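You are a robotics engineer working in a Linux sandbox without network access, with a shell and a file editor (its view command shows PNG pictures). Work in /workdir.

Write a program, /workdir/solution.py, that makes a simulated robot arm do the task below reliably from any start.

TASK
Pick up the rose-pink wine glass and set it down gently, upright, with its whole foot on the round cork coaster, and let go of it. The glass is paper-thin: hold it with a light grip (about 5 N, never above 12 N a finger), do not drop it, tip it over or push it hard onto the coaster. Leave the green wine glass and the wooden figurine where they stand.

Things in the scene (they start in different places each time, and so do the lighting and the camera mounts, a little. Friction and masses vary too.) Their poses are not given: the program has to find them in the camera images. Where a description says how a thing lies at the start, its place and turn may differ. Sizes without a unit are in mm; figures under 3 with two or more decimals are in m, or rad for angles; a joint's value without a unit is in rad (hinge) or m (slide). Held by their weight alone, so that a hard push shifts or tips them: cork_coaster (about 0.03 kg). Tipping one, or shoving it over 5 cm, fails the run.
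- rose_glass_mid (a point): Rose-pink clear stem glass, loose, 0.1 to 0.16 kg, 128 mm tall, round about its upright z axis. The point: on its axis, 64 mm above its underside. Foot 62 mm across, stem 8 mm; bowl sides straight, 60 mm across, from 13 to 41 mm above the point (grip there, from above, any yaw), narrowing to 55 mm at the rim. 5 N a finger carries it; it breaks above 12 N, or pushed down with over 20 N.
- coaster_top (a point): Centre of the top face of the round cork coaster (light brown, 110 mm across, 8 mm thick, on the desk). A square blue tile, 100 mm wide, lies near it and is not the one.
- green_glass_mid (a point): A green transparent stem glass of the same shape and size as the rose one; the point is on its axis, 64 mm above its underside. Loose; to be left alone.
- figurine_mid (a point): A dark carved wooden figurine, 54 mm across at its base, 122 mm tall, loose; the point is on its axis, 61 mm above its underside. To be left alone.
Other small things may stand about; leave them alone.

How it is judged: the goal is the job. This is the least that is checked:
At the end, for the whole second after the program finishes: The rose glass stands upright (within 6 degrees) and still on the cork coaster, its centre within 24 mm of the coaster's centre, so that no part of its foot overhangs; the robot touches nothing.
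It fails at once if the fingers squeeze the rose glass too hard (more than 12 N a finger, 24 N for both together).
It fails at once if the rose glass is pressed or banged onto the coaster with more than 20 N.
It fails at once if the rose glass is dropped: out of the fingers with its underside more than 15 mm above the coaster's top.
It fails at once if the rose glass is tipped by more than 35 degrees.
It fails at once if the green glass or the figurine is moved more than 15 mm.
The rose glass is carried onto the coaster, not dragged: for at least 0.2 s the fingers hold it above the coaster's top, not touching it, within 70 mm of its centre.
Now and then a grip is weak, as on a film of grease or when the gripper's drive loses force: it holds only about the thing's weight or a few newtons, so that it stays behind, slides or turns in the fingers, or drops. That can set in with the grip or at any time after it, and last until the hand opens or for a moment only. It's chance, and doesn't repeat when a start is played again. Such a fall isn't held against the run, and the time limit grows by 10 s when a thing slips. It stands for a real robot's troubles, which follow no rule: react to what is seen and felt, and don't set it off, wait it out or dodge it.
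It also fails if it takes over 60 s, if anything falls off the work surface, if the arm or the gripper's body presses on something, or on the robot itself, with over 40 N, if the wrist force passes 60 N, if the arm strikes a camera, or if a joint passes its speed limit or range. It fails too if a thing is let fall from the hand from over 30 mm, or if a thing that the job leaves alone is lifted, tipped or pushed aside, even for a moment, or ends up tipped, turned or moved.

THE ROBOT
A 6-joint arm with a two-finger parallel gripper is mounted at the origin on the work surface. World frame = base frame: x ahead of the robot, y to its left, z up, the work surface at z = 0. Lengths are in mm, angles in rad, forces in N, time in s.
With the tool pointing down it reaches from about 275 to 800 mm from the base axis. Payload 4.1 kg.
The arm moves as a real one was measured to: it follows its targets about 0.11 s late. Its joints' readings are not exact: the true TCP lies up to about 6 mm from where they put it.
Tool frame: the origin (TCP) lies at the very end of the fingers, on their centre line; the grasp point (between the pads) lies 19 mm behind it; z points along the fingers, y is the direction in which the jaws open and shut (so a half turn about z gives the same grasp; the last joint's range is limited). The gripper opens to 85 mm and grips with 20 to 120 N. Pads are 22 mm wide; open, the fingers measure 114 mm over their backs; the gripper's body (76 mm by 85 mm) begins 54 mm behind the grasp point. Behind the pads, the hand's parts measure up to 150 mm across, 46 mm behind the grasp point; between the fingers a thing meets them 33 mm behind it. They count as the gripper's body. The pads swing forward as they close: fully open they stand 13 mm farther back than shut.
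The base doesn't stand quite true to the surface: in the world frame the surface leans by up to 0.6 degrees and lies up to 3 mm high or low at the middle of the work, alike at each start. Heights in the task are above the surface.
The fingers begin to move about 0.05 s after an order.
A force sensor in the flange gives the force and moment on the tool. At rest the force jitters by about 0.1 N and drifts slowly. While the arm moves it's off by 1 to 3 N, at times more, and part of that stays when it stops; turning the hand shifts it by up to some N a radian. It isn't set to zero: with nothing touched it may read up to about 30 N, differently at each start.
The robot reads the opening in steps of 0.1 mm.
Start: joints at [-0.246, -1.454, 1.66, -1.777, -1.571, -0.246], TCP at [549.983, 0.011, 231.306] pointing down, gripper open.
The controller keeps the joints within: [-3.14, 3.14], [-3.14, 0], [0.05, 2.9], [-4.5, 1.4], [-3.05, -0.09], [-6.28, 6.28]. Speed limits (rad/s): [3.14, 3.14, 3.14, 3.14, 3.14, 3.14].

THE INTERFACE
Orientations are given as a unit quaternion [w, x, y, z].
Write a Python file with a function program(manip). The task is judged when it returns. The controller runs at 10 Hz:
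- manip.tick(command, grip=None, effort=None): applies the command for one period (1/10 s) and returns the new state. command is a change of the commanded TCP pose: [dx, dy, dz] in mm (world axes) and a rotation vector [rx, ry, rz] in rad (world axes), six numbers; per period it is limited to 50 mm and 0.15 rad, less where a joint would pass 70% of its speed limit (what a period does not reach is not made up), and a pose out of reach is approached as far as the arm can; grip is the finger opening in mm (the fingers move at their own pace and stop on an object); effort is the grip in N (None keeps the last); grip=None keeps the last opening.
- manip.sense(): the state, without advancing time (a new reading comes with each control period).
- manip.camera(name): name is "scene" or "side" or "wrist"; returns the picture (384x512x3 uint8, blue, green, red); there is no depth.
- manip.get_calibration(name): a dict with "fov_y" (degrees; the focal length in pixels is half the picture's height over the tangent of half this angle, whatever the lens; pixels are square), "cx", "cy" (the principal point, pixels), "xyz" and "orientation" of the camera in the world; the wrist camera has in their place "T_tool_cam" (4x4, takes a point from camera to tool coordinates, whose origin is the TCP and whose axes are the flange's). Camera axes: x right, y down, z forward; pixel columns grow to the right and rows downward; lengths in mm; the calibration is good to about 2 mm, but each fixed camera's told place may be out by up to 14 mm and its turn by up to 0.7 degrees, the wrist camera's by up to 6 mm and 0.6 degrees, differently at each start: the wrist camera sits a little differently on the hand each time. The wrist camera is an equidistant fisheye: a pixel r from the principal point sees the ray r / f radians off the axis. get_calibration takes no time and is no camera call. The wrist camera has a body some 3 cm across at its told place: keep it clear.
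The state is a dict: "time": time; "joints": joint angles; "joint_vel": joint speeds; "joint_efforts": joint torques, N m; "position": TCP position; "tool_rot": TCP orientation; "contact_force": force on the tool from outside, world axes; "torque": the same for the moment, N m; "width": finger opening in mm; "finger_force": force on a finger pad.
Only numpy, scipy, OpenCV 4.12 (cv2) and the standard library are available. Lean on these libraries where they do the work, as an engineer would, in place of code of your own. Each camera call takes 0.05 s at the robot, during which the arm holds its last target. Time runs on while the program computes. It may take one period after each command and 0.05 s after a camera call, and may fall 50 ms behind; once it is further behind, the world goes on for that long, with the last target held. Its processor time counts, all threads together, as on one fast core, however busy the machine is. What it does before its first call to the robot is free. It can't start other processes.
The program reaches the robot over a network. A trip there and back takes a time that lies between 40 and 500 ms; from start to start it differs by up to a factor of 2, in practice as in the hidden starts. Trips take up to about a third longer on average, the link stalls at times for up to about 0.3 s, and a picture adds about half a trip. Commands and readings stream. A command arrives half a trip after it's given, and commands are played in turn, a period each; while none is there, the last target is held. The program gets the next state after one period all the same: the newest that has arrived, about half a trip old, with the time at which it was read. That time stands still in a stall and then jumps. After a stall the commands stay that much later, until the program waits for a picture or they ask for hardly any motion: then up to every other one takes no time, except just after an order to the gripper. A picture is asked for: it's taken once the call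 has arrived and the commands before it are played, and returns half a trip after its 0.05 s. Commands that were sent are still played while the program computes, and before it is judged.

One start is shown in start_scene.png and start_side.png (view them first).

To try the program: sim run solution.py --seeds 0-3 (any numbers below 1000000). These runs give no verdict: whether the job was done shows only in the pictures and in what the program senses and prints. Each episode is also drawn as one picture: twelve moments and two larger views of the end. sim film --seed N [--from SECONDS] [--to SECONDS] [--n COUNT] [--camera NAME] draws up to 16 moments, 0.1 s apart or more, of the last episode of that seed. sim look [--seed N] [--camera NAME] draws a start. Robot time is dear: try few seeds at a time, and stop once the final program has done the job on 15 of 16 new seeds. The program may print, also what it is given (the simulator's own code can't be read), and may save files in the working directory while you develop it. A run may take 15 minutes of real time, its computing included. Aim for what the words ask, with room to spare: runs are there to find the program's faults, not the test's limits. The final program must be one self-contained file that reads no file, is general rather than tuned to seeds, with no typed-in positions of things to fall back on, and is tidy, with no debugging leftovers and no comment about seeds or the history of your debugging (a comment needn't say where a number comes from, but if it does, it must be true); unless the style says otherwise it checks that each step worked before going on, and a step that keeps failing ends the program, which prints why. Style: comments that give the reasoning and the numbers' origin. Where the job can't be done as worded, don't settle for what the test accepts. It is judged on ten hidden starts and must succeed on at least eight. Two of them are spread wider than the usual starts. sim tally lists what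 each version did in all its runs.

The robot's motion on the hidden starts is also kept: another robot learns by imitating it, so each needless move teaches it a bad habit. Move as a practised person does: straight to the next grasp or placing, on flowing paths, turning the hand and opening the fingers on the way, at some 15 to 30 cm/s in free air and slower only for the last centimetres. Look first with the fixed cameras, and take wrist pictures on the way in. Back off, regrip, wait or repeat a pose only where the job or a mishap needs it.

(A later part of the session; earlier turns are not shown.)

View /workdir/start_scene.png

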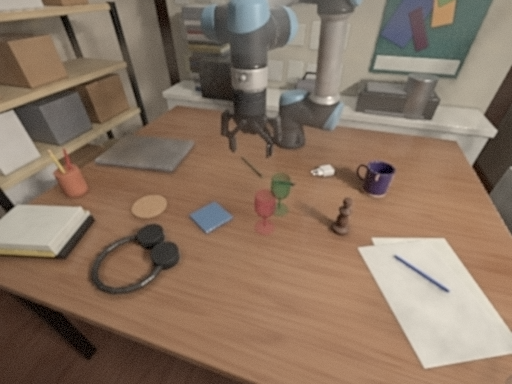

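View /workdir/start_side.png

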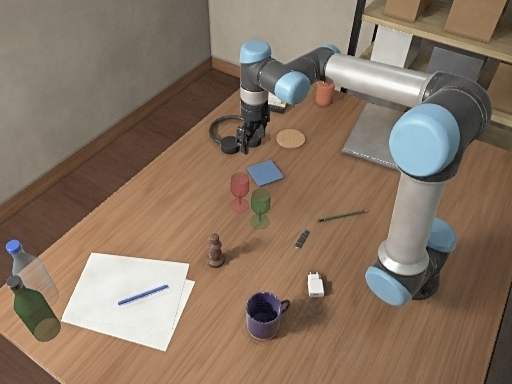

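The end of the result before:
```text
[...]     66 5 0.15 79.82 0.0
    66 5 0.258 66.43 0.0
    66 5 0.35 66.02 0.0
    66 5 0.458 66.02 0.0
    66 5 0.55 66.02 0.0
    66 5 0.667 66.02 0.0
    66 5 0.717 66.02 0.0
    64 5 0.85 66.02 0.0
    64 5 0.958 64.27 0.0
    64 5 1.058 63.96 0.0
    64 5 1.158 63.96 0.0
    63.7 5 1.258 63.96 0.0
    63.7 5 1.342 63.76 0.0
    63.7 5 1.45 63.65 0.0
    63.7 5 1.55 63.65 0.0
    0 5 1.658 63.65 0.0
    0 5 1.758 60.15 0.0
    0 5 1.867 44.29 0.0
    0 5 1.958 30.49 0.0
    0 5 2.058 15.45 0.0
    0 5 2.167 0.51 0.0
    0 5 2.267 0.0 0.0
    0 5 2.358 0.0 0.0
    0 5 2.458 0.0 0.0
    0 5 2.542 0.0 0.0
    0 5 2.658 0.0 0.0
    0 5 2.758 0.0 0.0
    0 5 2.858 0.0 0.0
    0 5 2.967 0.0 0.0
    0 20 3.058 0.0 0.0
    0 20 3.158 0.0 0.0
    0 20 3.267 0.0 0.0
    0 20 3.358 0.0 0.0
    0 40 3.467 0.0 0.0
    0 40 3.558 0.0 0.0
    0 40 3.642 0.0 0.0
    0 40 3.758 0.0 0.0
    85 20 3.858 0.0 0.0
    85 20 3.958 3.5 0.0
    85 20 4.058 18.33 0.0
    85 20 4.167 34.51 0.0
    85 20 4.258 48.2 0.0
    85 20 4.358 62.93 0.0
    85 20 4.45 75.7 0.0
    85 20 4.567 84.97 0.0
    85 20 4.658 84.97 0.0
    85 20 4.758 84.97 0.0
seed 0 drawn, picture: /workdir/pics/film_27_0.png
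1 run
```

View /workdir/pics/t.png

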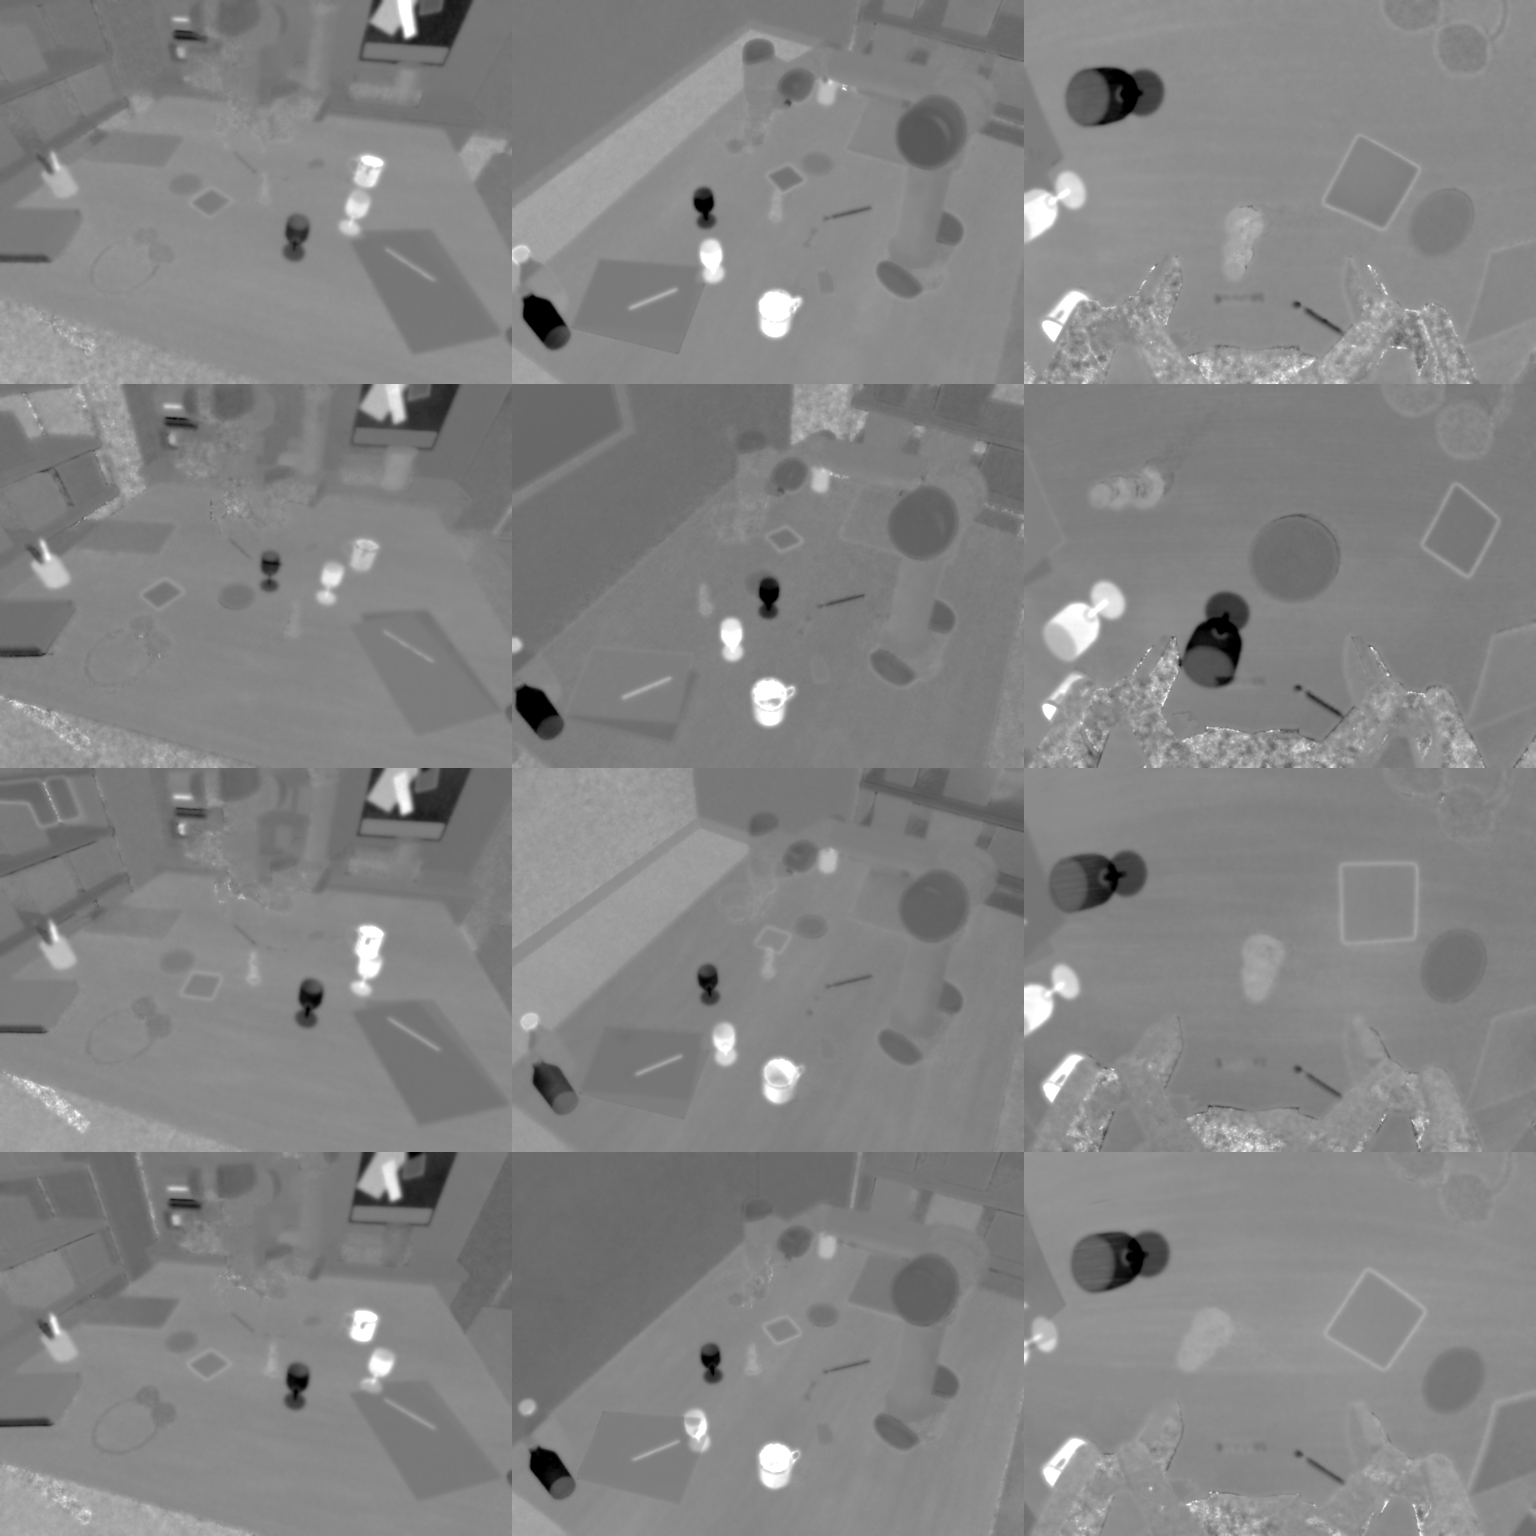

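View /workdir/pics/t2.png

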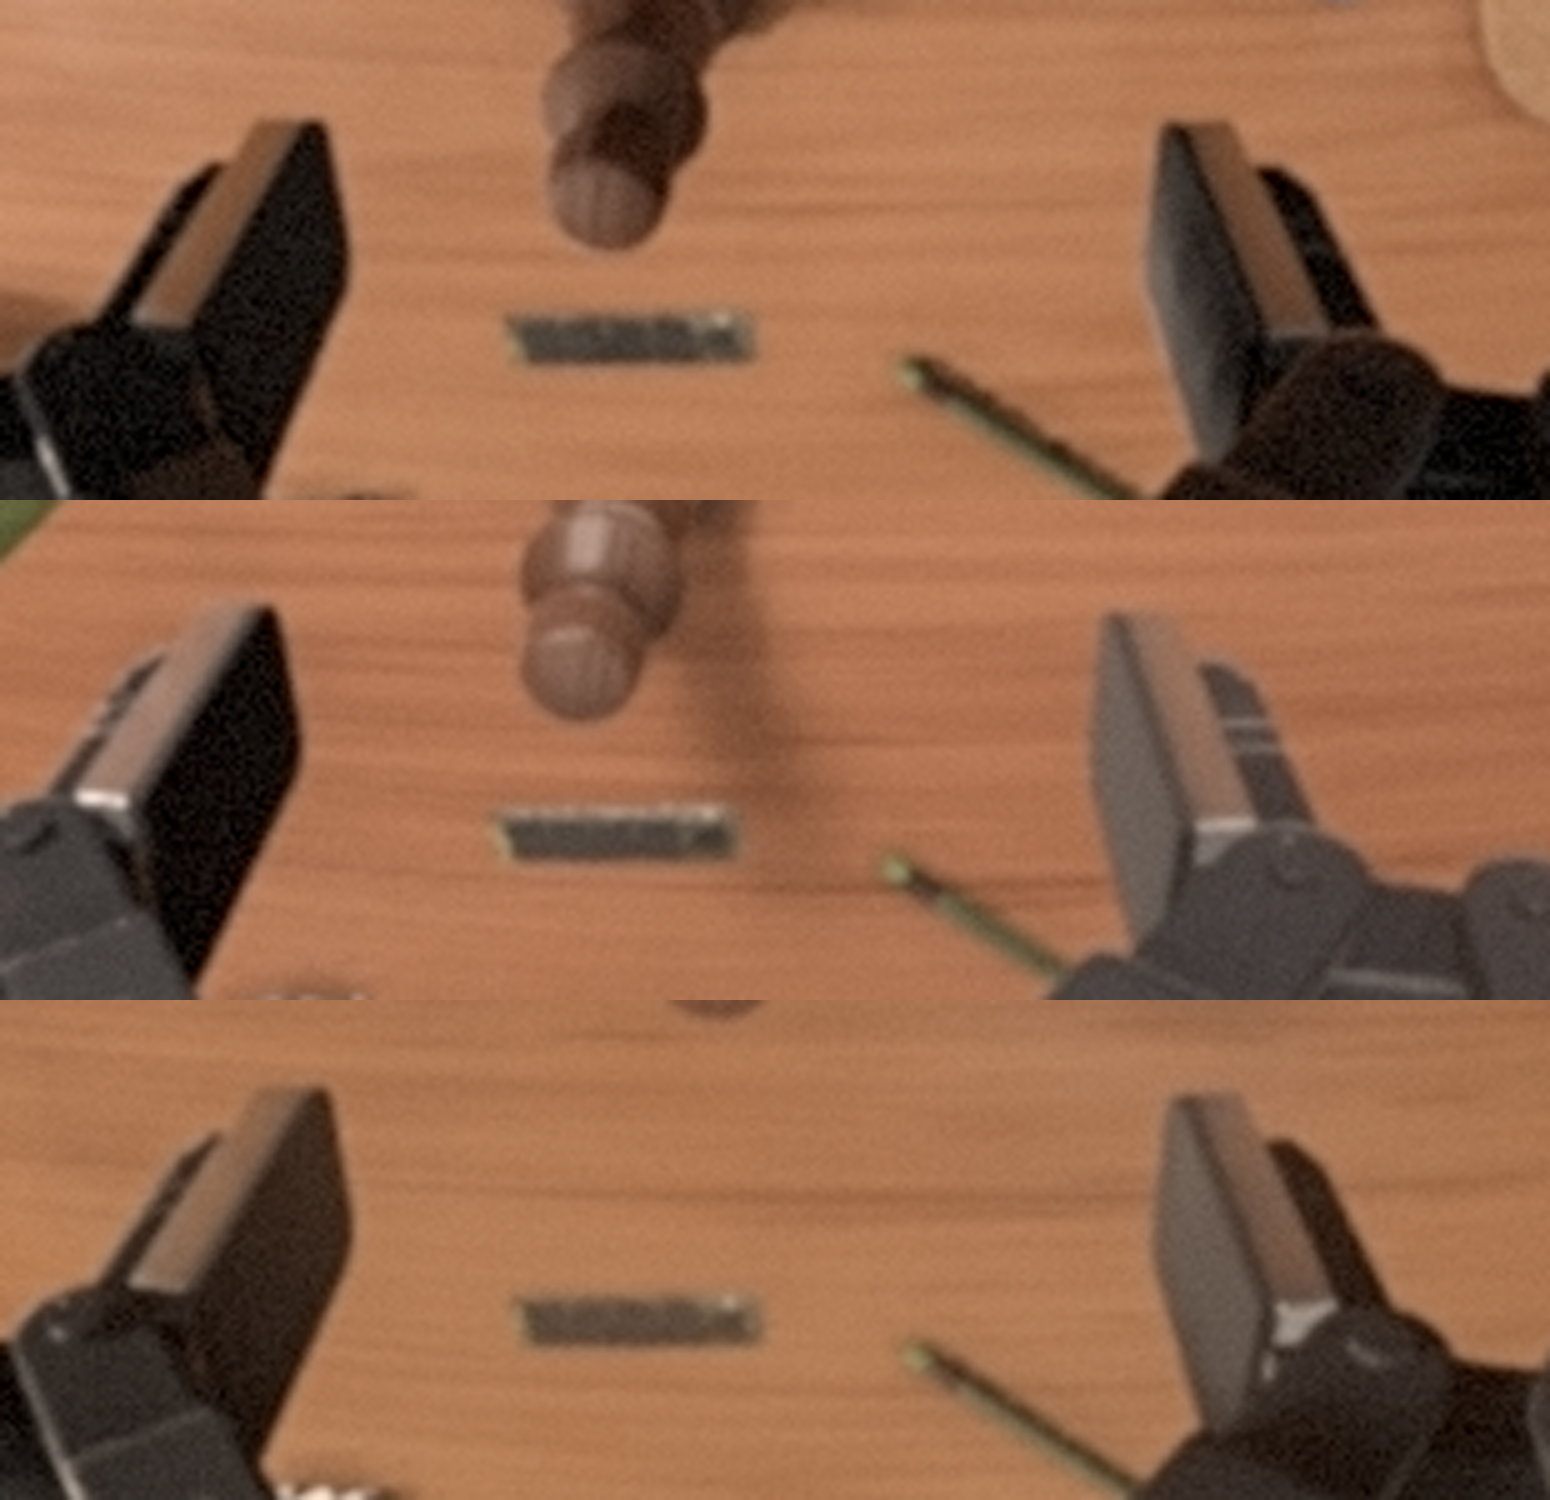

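```bash
cd /workdir; cat > per.py <<'E'
import cv2
import numpy as np
from scipy import ndimage
from scipy.optimize import least_squares
from scipy.spatial.transform import Rotation

cv2.setNumThreads(1)  # all threads are billed as robot time, so more gain nothing

UP = np.array([0.0, 0.0, 1.0])

# Sizes from the task description.
GLASS_HEIGHT = 128.0
BOWL_WIDTH = 60.0
FOOT_RADIUS = 31.0
COASTER_RADIUS = 55.0
COASTER_HEIGHT = 8.0


# ---------------------------------------------------------------- cameras

def rotation(quat_wxyz):
    return Rotation.from_quat(np.roll(quat_wxyz, -1))


def transform(rot, origin):
    matrix = np.eye(4)
    matrix[:3, :3], matrix[:3, 3] = rot.as_matrix(), origin
    return matrix


def ramp(values, zero, one):
    """A soft threshold: 0 at `zero`, 1 at `one`."""
    return np.clip((values - zero) / (one - zero), 0, 1)


def sample(image, pixels):
    """Bilinear look-up in a rows x columns x 2 array of pixels; NaN off the picture."""
    return cv2.remap(image, pixels.astype(np.float32), None, cv2.INTER_LINEAR,
                     borderMode=cv2.BORDER_CONSTANT, borderValue=np.nan)


class View:
    """One picture, its camera model and its colour maps."""

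    def __init__(self, image, calibration, pose, fisheye):
        self.pose, self.fisheye = pose, fisheye
        self.focal = image.shape[0] / 2 / np.tan(np.radians(calibration["fov_y"]) / 2)
        self.centre = np.array([calibration["cx"], calibration["cy"]])

        smooth = cv2.GaussianBlur(image.astype(np.float32), (0, 0), 0.7)
        blue, green, red = cv2.split(cv2.log(smooth + 8))
        tint, warmth = red + blue - 2 * green, red - blue
        middle = np.s_[image.shape[0] // 3:image.shape[0] * 3 // 4:4,
                       image.shape[1] // 4:image.shape[1] * 3 // 4:4]
        self.tint = tint - np.median(tint[middle])
        self.light = np.exp(red - np.median(red[middle]))
        lit = ramp(self.light, 0.4, 0.55)
        self.pink = np.clip(self.tint, 0, 0.4) / 0.4 * ramp(warmth, 0.0, 0.15) * lit
        self.maps = {
            "rose": ramp(self.pink, 0.25, 0.6),
            "green": ramp(self.tint, -0.14, -0.24),
            "dark": ramp(self.light, 0.8, 0.6) * ramp(self.tint, -0.05, 0.02),
            "cork": ramp(self.tint, -0.02, -0.09) * ramp(self.tint, -0.28, -0.2) * lit
                    * ramp(warmth - np.median(warmth[middle]), -0.22, -0.12),
        }

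    def project(self, points, pose=None):
        pose = self.pose if pose is None else pose
        local = (points - pose[:3, 3]) @ pose[:3, :3]
        if self.fisheye:
            off_axis = np.hypot(local[..., 0], local[..., 1]) + 1e-9
            scale = np.arctan2(off_axis, local[..., 2]) / off_axis
        else:
            scale = 1 / np.maximum(local[..., 2], 1.0)
        return self.centre + self.focal * local[..., :2] * scale[..., None]


# ------------------------------------------------- coarse search of the desk

CELL = 8.0
GRID = np.stack(np.meshgrid(np.arange(100, 860, CELL), np.arange(-640, 641, CELL), [0.0],
                            indexing="ij"), axis=-1)[:, :, 0]
IN_REACH = np.abs(np.linalg.norm(GRID, axis=-1) - 545) < 305


def mirrored(points):
    return np.array([(0, side * out, z) for out, z in points for side in ((-1, 1) if out else (1,))], float)


def ring(radius, z, count):
    angles = np.linspace(0, 2 * np.pi, count, endpoint=False)
    return np.stack([radius * np.cos(angles), radius * np.sin(angles), np.full(count, z)], axis=-1)


GLASS_PROBES = (mirrored([(0, 2), (18, 2), (0, 70), (19, 85), (0, 100), (19, 105), (0, 120)]),
                mirrored([(45, 2), (44, 85), (44, 120)]))
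FIGURINE_PROBES = (mirrored([(0, 5), (14, 8), (0, 30), (0, 55), (0, 80), (0, 105)]),
                   mirrored([(42, 8), (36, 60), (32, 105)]))
COASTER_PROBES = (np.vstack([ring(20, COASTER_HEIGHT, 3), ring(43, COASTER_HEIGHT, 8)]),
                  ring(70, COASTER_HEIGHT, 8))
PROBES = {"rose": GLASS_PROBES, "green": GLASS_PROBES, "dark": FIGURINE_PROBES, "cork": COASTER_PROBES}


def match(view, colour, places):
    inside, outside = PROBES[colour]
    probes = np.vstack([inside, outside])
    away = (places - view.pose[:3, 3]) * [1, 1, 0]
    away /= np.linalg.norm(away, axis=1, keepdims=True) + 1e-9
    axes = np.stack([away, np.cross(UP, away), np.broadcast_to(UP, away.shape)], axis=1)
    values = sample(view.maps[colour], view.project(places[:, None] + probes @ axes))
    return values[:, :len(inside)].mean(axis=1) - np.nan_to_num(values[:, len(inside):]).mean(axis=1)


def search(views, colour):
    total, count = np.zeros(IN_REACH.shape), np.zeros(IN_REACH.shape)
    scores = []
    for view in views:
        score = np.full(IN_REACH.shape, np.nan)
        score[IN_REACH] = match(view, colour, GRID[IN_REACH])
        seen = np.isfinite(score)
        score = np.nan_to_num(score)
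        total += seen * ndimage.maximum_filter(score, 3 if view.fisheye else 7)
        count += seen
        scores.append(score)
    agreed = ndimage.gaussian_filter(total / np.maximum(count, 2), 0.7)
    best = np.unravel_index(agreed.argmax(), agreed.shape)
    near = np.linalg.norm(GRID - GRID[best], axis=-1) < 40
    weight = sum((5 if v.fisheye else 1) * np.clip(s, 0, 1) ** 6 for v, s in zip(views, scores))
    return np.average(GRID[near], axis=0, weights=weight[near] + 1e-12), agreed[best], agreed


# ------------------------------------------------------- fine outline fits

def solid(profile):
    return np.vstack([ring(radius, z, 48) for radius, z in profile])


BOWL = solid([(30, z) for z in np.linspace(77, 105, 5)] + [(28.9, 116.5), (27.5, GLASS_HEIGHT)])
BOWL_UNDERSIDE = solid([(8, 52), (21, 60), (27, 68)])
FOOT = solid([(FOOT_RADIUS, 0), (FOOT_RADIUS, 2)])
COASTER = solid([(COASTER_RADIUS, 0), (COASTER_RADIUS, COASTER_HEIGHT)])


def silhouette(pixels):
    index = cv2.convexHull(pixels.astype(np.float32), returnPoints=False)[:, 0]
    hull = pixels[index]
    tangent = np.roll(hull, -1, axis=0) - np.roll(hull, 1, axis=0)
    normals = np.stack([tangent[:, 1], -tangent[:, 0]], axis=1)
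    return index, normals / np.linalg.norm(normals, axis=1, keepdims=True)


def glass_outline(project):
    bowl = np.vstack([BOWL, BOWL_UNDERSIDE])
    parts = []
    for points in (bowl, FOOT):
        pixels = project(points)
        index, normals = silhouette(pixels)
        parts.append((points[index], normals, pixels[index].astype(np.float32)))
    kept = []
    for (points, normals, pixels), (_, _, other) in zip(parts, parts[::-1]):
        free = np.array([cv2.pointPolygonTest(other, p.tolist(), True) < -2 for p in pixels])
        free &= (points[:, 2] < 10) | (points[:, 2] >= 77)
        kept.append((points[free], normals[free]))
    return tuple(np.vstack(column) for column in zip(*kept))


def coaster_outline(project):
    index, normals = silhouette(project(COASTER))
    return COASTER[index], normals


def find_edges(image, pixels, normals, reach, least_step):
    steps = np.arange(-reach - 1, reach + 1.01, 0.25)
    profiles = sample(image, pixels[:, None] + steps[:, None] * normals[:, None])
    fall = np.nan_to_num(profiles[:, :-8] - profiles[:, 8:])
    fall = ndimage.gaussian_filter1d(fall, 2, axis=1)
    offset = steps[4:-4][fall.argmax(axis=1)]
    found = (fall.max(axis=1) > least_step) & (np.abs(offset) < reach)
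    return pixels + offset[:, None] * normals, found


def fit_outline(view, image, outline, guess, spread, reaches=(20, 8, 3)):
    """params: xyz + lean(2)"""
    start = np.r_[guess, 0.0, 0.0]
    pose = start.copy()

    def project(points, pose):
        return view.project(Rotation.from_rotvec([pose[3], pose[4], 0]).apply(points) + pose[:3])

    for reach in reaches:
        points, normals = outline(lambda p: project(p, pose))
        edges, found = find_edges(image, project(points, pose), normals, reach, 0.15)
        if found.sum() < 10:
            return start, 0.0

        def misfit(pose):
            return np.sum((project(points, pose) - edges) * normals, axis=1)[found]

        pose = least_squares(lambda p: np.r_[soften(misfit(p), reach / 4), (p - start) / spread], pose,
                             x_scale=spread, method="lm", max_nfev=60, xtol=1e-4, ftol=1e-3).x
    view.dbg = (project(points, pose), edges, found)
    return pose, np.sum(np.abs(misfit(pose)) < 1.5) / len(points)


def soften(errors, scale):
    return np.sign(errors) * scale * np.sqrt(np.log1p((errors / scale) ** 2))


def pad_edges(width, tip=-13.0, half=11.0):
    points, outward = [], []
    for side in (-1, 1):
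        y = side * width / 2
        points += [(x, y, tip) for x in np.linspace(-8, 8, 9)]
        outward += [(0, 0, 1)] * 9
        points += [(-half, y, tip - back) for back in np.linspace(3, 27, 9)]
        outward += [(-1, 0, 0)] * 9
    return np.array(points, float), np.array(outward, float)


def calibrate_mount(view, told, width, **kw):
    points, outward = pad_edges(width, **kw)
    along = np.cross(outward, [0, 1, 0])
    pixels = view.project(points, told)
    tangent = view.project(points + along, told) - pixels
    normals = tangent[:, ::-1] * [1, -1] / np.linalg.norm(tangent, axis=1, keepdims=True)
    normals *= np.sign(np.sum(normals * (view.project(points + outward, told) - pixels), axis=1))[:, None]
    shade = 1 - np.minimum(view.light, 1)
    shifts = np.mgrid[-16:17, -16:17].reshape(2, -1).T
    moved = pixels + shifts[:, None]
    contrast = np.minimum(sample(shade, moved - 3 * normals) - sample(shade, moved + 3 * normals), 0.4)
    pixels = moved[np.nansum(contrast, axis=1).argmax()]
    spread = np.r_[[np.radians(0.3)] * 3, [3.0] * 3]
    change = np.zeros(6)

    def mount(change):
        return told @ transform(Rotation.from_rotvec(change[:3]), change[3:])

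    for reach in (7, 3):
        edges, found = find_edges(shade, pixels, normals, reach, 0.1)

        def misfit(change):
            return np.sum((view.project(points, mount(change)) - edges) * normals, axis=1)[found]

        change = least_squares(lambda c: np.r_[soften(misfit(c), reach / 4) / 0.7, c / spread], change,
                               x_scale=spread, method="lm", max_nfev=70).x
        pixels = view.project(points, mount(change))
    view.dbg = (pixels, edges, found)
    return mount(change), np.sum(np.abs(misfit(change)) < 1) / len(points), change, misfit(change)
E
cat > t1.py <<'E'
import pickle,time
from per import *
np.set_printoptions(precision=1,suppress=True,linewidth=200)
def draw(im,v):
    for p,e,f in zip(*v.dbg):
        cv2.circle(im,tuple(np.int32(p*3+1)),1,(255,255,0),-1)
        if f: cv2.circle(im,tuple(np.int32(e*3+1)),1,(0,255,255),-1)
ims=[];ch=[]
for s in range(24):
    d=pickle.load(open(f'data/s{s}.pkl','rb')); t0=time.process_time()
    vs=[View(d[n],d[n+'_cal'],transform(rotation(d[n+'_cal']['orientation']),d[n+'_cal']['xyz']),False) for n in ('scene','side')]
    T=transform(rotation(d['state']['tool_rot']),d['state']['position']); told=d['wrist_cal']['T_tool_cam']
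    w=View(d['wrist'],d['wrist_cal'],T@told,True)
    im=cv2.resize(d['wrist'],None,fx=3,fy=3)
    m,q,c,mis=calibrate_mount(w,told,d['state']['width']); draw(im,w); w.pose=T@m; ch.append((m-told)[:3,3])
    print(s,'mount',(m-told)[:3,3],np.degrees(c[:3]),'%.2f %.2f'%(q,mis.std()))
    vs.append(w);P={}
    for col in PROBES:
        p,sc,A=search(vs,col); sec=A[np.linalg.norm(GRID-p,axis=-1)>80].max();P[col]=p
        o=''
        if col in('rose','cork'):
            f,q=fit_outline(w,w.pink if col=='rose' else w.maps['cork'],glass_outline if col=='rose' else coaster_outline,p,np.array([20,20,3,.005,.005])); draw(im,w); o=f'{f[:3]-p} {q:.2f}'
        print('   ',col,p[:2],'%.2f %.2f'%(sc,sec),o,'dist %.0f'%np.linalg.norm(p-P['rose']))
    print('   cpu %.2f'%(time.process_time()-t0))
    ims.append(im)
cv2.imwrite('pics/t.png',np.vstack([ims[1][:1000],ims[11][300:1000]]))
print(np.mean(ch,0),np.std(ch,0))
E
OPENBLAS_NUM_THREADS=1 python3 t1.py
```

View /workdir/pics/t.png

```text
0 mount [ 2.3 -1.4  3. ] [0.1 0.2 0.4] 1.00 0.19
    rose [506.3 311.3] 0.96 0.57 [ 3.1 11.4 -1.8] 0.70 dist 0
    green [639.7 162.8] 0.93 0.28  dist 200
    dark [456.4  33.8] 0.96 0.63  dist 282
    cork [ 453.4 -257.9] 0.45 0.33 [ 1.4 -3.5  1.2] 0.86 dist 572
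   cpu 0.22
1 mount [2.2 4.3 1.6] [0.1 0.2 0. ] 1.00 0.19
    rose [641.4  77.8] 0.98 0.31 [ 1.   3.9 -0.5] 0.97 dist 0
    green [505.8 190.6] 0.98 0.38  dist 176
    dark [462.7  27. ] 0.86 0.60  dist 186
    cork [572.5 -74.6] 0.88 0.38 [ 1.7  1.3 13.2] 0.96 dist 167
   cpu 0.18
2 mount [ 3.8 -0.   0.3] [ 0.1 -0.1 -0.2] 0.97 0.25
    rose [462.3  85.6] 0.99 0.48 [-12.    0.6  -0.3] 0.80 dist 0
    green [678.6 141.5] 0.94 0.46  dist 223
    dark [477.6 239. ] 0.94 0.58  dist 154
    cork [695.7 215.9] 0.40 0.33 [-3.8 -4.7 -1.8] 0.24 dist 267
   cpu 0.18
3 mount [-1.1  0.2  3.6] [0.  0.1 0.1] 0.97 0.24
    rose [618.2 194.7] 0.95 0.32 [-3.5  9.8 -2.3] 0.83 dist 0
    green [498.8 207.2] 0.89 0.35  dist 120
    dark [463.  63.] 0.85 0.60  dist 203
    cork [477.6 216.1] 0.27 0.24 [-7.6 -9.6 -0.2] 0.16 dist 142
   cpu 0.20
4 mount [-1.   0.4 -3.5] [-0.1  0.1  0.2] 0.97 0.19
    rose [493.9 158. ] 0.97 0.39 [-2.6  3.3 -0.6] 1.00 dist 0
    green [677.1 133.3] 0.93 0.35  dist 185
    dark [524.6 243.8] 0.81 0.54  dist 91
    cork [ 505.7 -312.3] 0.47 0.42 [ 2.5 -4.3  1. ] 0.82 dist 470
   cpu 0.19
5 mount [-4.  -0.6 -1.7] [-0.1 -0.1 -0.2] 0.97 0.20
    rose [383.9 367.8] 1.00 0.50 [-2.6  8.4 -1.2] 0.80 dist 0
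    green [457.2  78.8] 0.99 0.32  dist 298
    dark [602.5 149.9] 0.96 0.49  dist 309
    cork [ 421.8 -245.9] 0.51 0.39 [-1.9 -5.7  1.9] 0.62 dist 615
   cpu 0.19
6 mount [-0.7 -1.1  5.2] [0.  0.1 0.3] 0.97 0.32
    rose [468.3 250.7] 0.99 0.42 [-5.5  5.7 -3. ] 0.80 dist 0
    green [460.8  59.5] 0.93 0.30  dist 191
    dark [630.5 156.2] 0.89 0.57  dist 188
    cork [529.4 -30.8] 0.52 0.35 [0.3 0.5 5.2] 0.94 dist 288
   cpu 0.20
7 mount [-0.3  2.1  2.5] [0.  0.1 0.1] 1.00 0.24
    rose [476.3 357.2] 0.96 0.56 [-2.  -5.1 -2.8] 0.64 dist 0
    green [610.  141.7] 0.95 0.36  dist 254
    dark [502.1  33.6] 0.89 0.57  dist 325
    cork [ 518.5 -135.3] 0.57 0.33 [ 1.1 -1.9  3.7] 0.78 dist 494
   cpu 0.20
8 mount [0.9 2.7 2.3] [ 0.  -0.  -0.3] 1.00 0.20
    rose [440.1  43. ] 0.99 0.39 [-6.2  4.4 -0.5] 1.00 dist 0
    green [424.6 226.7] 0.94 0.38  dist 184
    dark [691.7  87. ] 0.89 0.44  dist 255
    cork [ 534.6 -277.6] 0.82 0.41 [ 0.6  7.9 10.2] 0.64 dist 334
   cpu 0.18
9 mount [-0.1 -1.5  2.1] [ 0.  -0.1 -0. ] 0.97 0.24
    rose [450.7 358.1] 1.00 0.59 [10.2 -4.2 -3.4] 0.70 dist 0
    green [620.8 196.8] 0.91 0.30  dist 234
    dark [514.5   6.6] 0.92 0.54  dist 357
    cork [ 492.5 -270.5] 0.45 0.36 [ 3.3  7.9 10.8] 0.64 dist 630
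   cpu 0.19
10 mount [ 3.1  4.  -1.5] [0.  0.2 0.2] 1.00 0.12
    rose [416.2 300. ] 0.93 0.41 [-3.6  3.2 -2.5] 0.88 dist 0
    green [632.6 126.6] 0.90 0.27  dist 277
    dark [514.8  15.9] 0.79 0.44  dist 301
    cork [ 531.  -278.5] 0.95 0.50 [ 2.3  3.2 12.8] 0.96 dist 590
   cpu 0.18
11 mount [ 4.3 -0.8 -1. ] [ 0.1 -0.1 -0.2] 0.97 0.23
    rose [550.1 -21.7] 1.00 0.44 [-3.2  0.5 -1.2] 1.00 dist 0
    green [529.1 264.9] 0.92 0.28  dist 287
    dark [585.7 122.6] 0.87 0.55  dist 149
    cork [518.1 264.7] 0.37 0.26 [-16.4   2.6   0.2] 0.18 dist 288
   cpu 0.20
12 mount [-2.4  1.   4.4] [ 0.   0.1 -0. ] 0.97 0.24
    rose [534.1 358.2] 0.92 0.51 [-7.3  6.1 -3.4] 0.60 dist 0
    green [656.1  85.2] 0.99 0.39  dist 299
    dark [480.3  41.5] 0.82 0.54  dist 321
    cork [666.2 130.1] 0.42 0.28 [ 8.8 -4.3 -0.7] 0.32 dist 264
   cpu 0.20
13 mount [-0.2 -2.   3.3] [ 0.  -0.1 -0.1] 1.00 0.20
    rose [500.4 391.5] 0.82 0.45 [18.1 -3.3 -1.3] 0.35 dist 0
    green [622.7 157.9] 0.97 0.35  dist 264
    dark [522.5  69.6] 0.89 0.55  dist 323
    cork [ 442.  -281.2] 0.70 0.37 [3.7 6.  9.5] 0.94 dist 675
   cpu 0.19
14 mount [ 2.1 -0.7  2.2] [ 0. -0. -0.] 0.67 0.36
    rose [707.5  58.1] 0.99 0.46 [ 4.8  3.  -1.2] 0.66 dist 0
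    green [472.6 287.5] 0.97 0.42  dist 328
    dark [471.6  45.9] 0.83 0.56  dist 236
    cork [ 498.1 -234. ] 0.70 0.40 [ 4.6  8.  15.1] 1.00 dist 359
   cpu 0.21
15 mount [-1.5  5.5  4.2] [0.  0.2 0. ] 0.97 0.28
    rose [445.9  86. ] 1.00 0.49 [-2.5  1.2  0.2] 0.86 dist 0
    green [430.2 263.3] 0.98 0.42  dist 178
    dark [605.5  94.2] 0.97 0.43  dist 160
    cork [431.3 255.7] 0.40 0.37 [-20.5  -5.2  -0.2] 0.20 dist 170
   cpu 0.17
16 mount [2.6 1.7 3.9] [ 0.1 -0.  -0.2] 1.00 0.18
    rose [518.  241.5] 0.99 0.42 [-5.2  4.1 -0.3] 1.00 dist 0
    green [675.3 121. ] 0.95 0.37  dist 198
    dark [494.4  36.8] 0.87 0.56  dist 206
    cork [687.9 178.2] 0.39 0.35 [-0.5  9.4 -1.6] 0.22 dist 181
   cpu 0.18
17 mount [-4.   1.6  4.3] [-0.  -0.  -0.3] 0.94 0.25
    rose [461.7 -41. ] 1.00 0.29 [ 0.3 -0.   0.7] 1.00 dist 0
    green [491.3 186.6] 0.95 0.38  dist 229
    dark [645.3 124.8] 0.80 0.57  dist 247
    cork [489.  193.7] 0.35 0.24 [0. 0. 0.] 0.00 dist 236
   cpu 0.19
18 mount [ 2.5 -0.1  5. ] [ 0.1 -0.1 -0.2] 0.97 0.21
    rose [438.3  74.8] 0.99 0.55 [-4.  -1.5 -0.2] 0.94 dist 0
    green [446.  251.6] 0.96 0.40  dist 177
    dark [655.6 162.8] 0.92 0.57  dist 234
    cork [441.7 261.3] 0.41 0.25 [ 7.8 12.4 -0.1] 0.18 dist 187
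   cpu 0.18
19 mount [1.1 3.5 1. ] [ 0.   0.  -0.2] 0.94 0.13
    rose [630.1 260.6] 0.94 0.46 [-3.3  2.5 -2.7] 0.72 dist 0
    green [497.7 265.6] 0.85 0.34  dist 132
    dark [448.5  91.8] 0.94 0.58  dist 248
    cork [ 574.3 -118. ] 0.68 0.28 [ 0.9 -1.6  4.8] 0.84 dist 383
   cpu 0.18
20 mount [-0.7  0.3  3.2] [0.  0.1 0.2] 1.00 0.17
    rose [420.1 144.2] 0.82 0.35 [-11.9   5.5   0.9] 0.58 dist 0
    green [508.  216.6] 0.98 0.36  dist 114
    dark [651.6 116.1] 0.94 0.62  dist 233
    cork [ 526.2 -264.9] 0.45 0.36 [ 1.1 -0.1  3.7] 0.92 dist 423
   cpu 0.20
21 mount [-2.3  0.5  2.5] [-0.  -0.  -0.1] 1.00 0.14
    rose [518.8 235.3] 0.97 0.37 [ 0.4  7.1 -1.8] 0.84 dist 0
    green [459.4  26. ] 0.97 0.27  dist 218
    dark [647.3 158.9] 0.96 0.58  dist 149
    cork [ 583.3 -366. ] 0.47 0.40 [2.9 0.1 2.7] 0.58 dist 605
   cpu 0.19
22 mount [ 1.9 -0.2 -0.7] [-0.   0.1  0.1] 1.00 0.19
    rose [533.7 252.6] 0.94 0.37 [-1.3  6.9 -1.7] 0.90 dist 0
    green [487.1  24.5] 0.93 0.31  dist 233
    dark [613.8 171.6] 0.74 0.62  dist 114
    cork [ 522.6 -124. ] 0.87 0.49 [2.5 0.5 6.6] 0.96 dist 377
   cpu 0.18
23 mount [0.4 0.1 5.8] [ 0.1 -0.  -0.2] 1.00 0.16
    rose [510.6 118.6] 0.97 0.43 [-2.   1.7 -0.3] 1.00 dist 0
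    green [647.  169.8] 0.95 0.33  dist 146
    dark [481.4 268.1] 0.89 0.58  dist 152
    cork [ 551.3 -364.1] 0.88 0.32 [0.3 5.6 8.3] 0.52 dist 484
   cpu 0.17
[0.4 0.8 2.2] [2.3 1.9 2.4]
```

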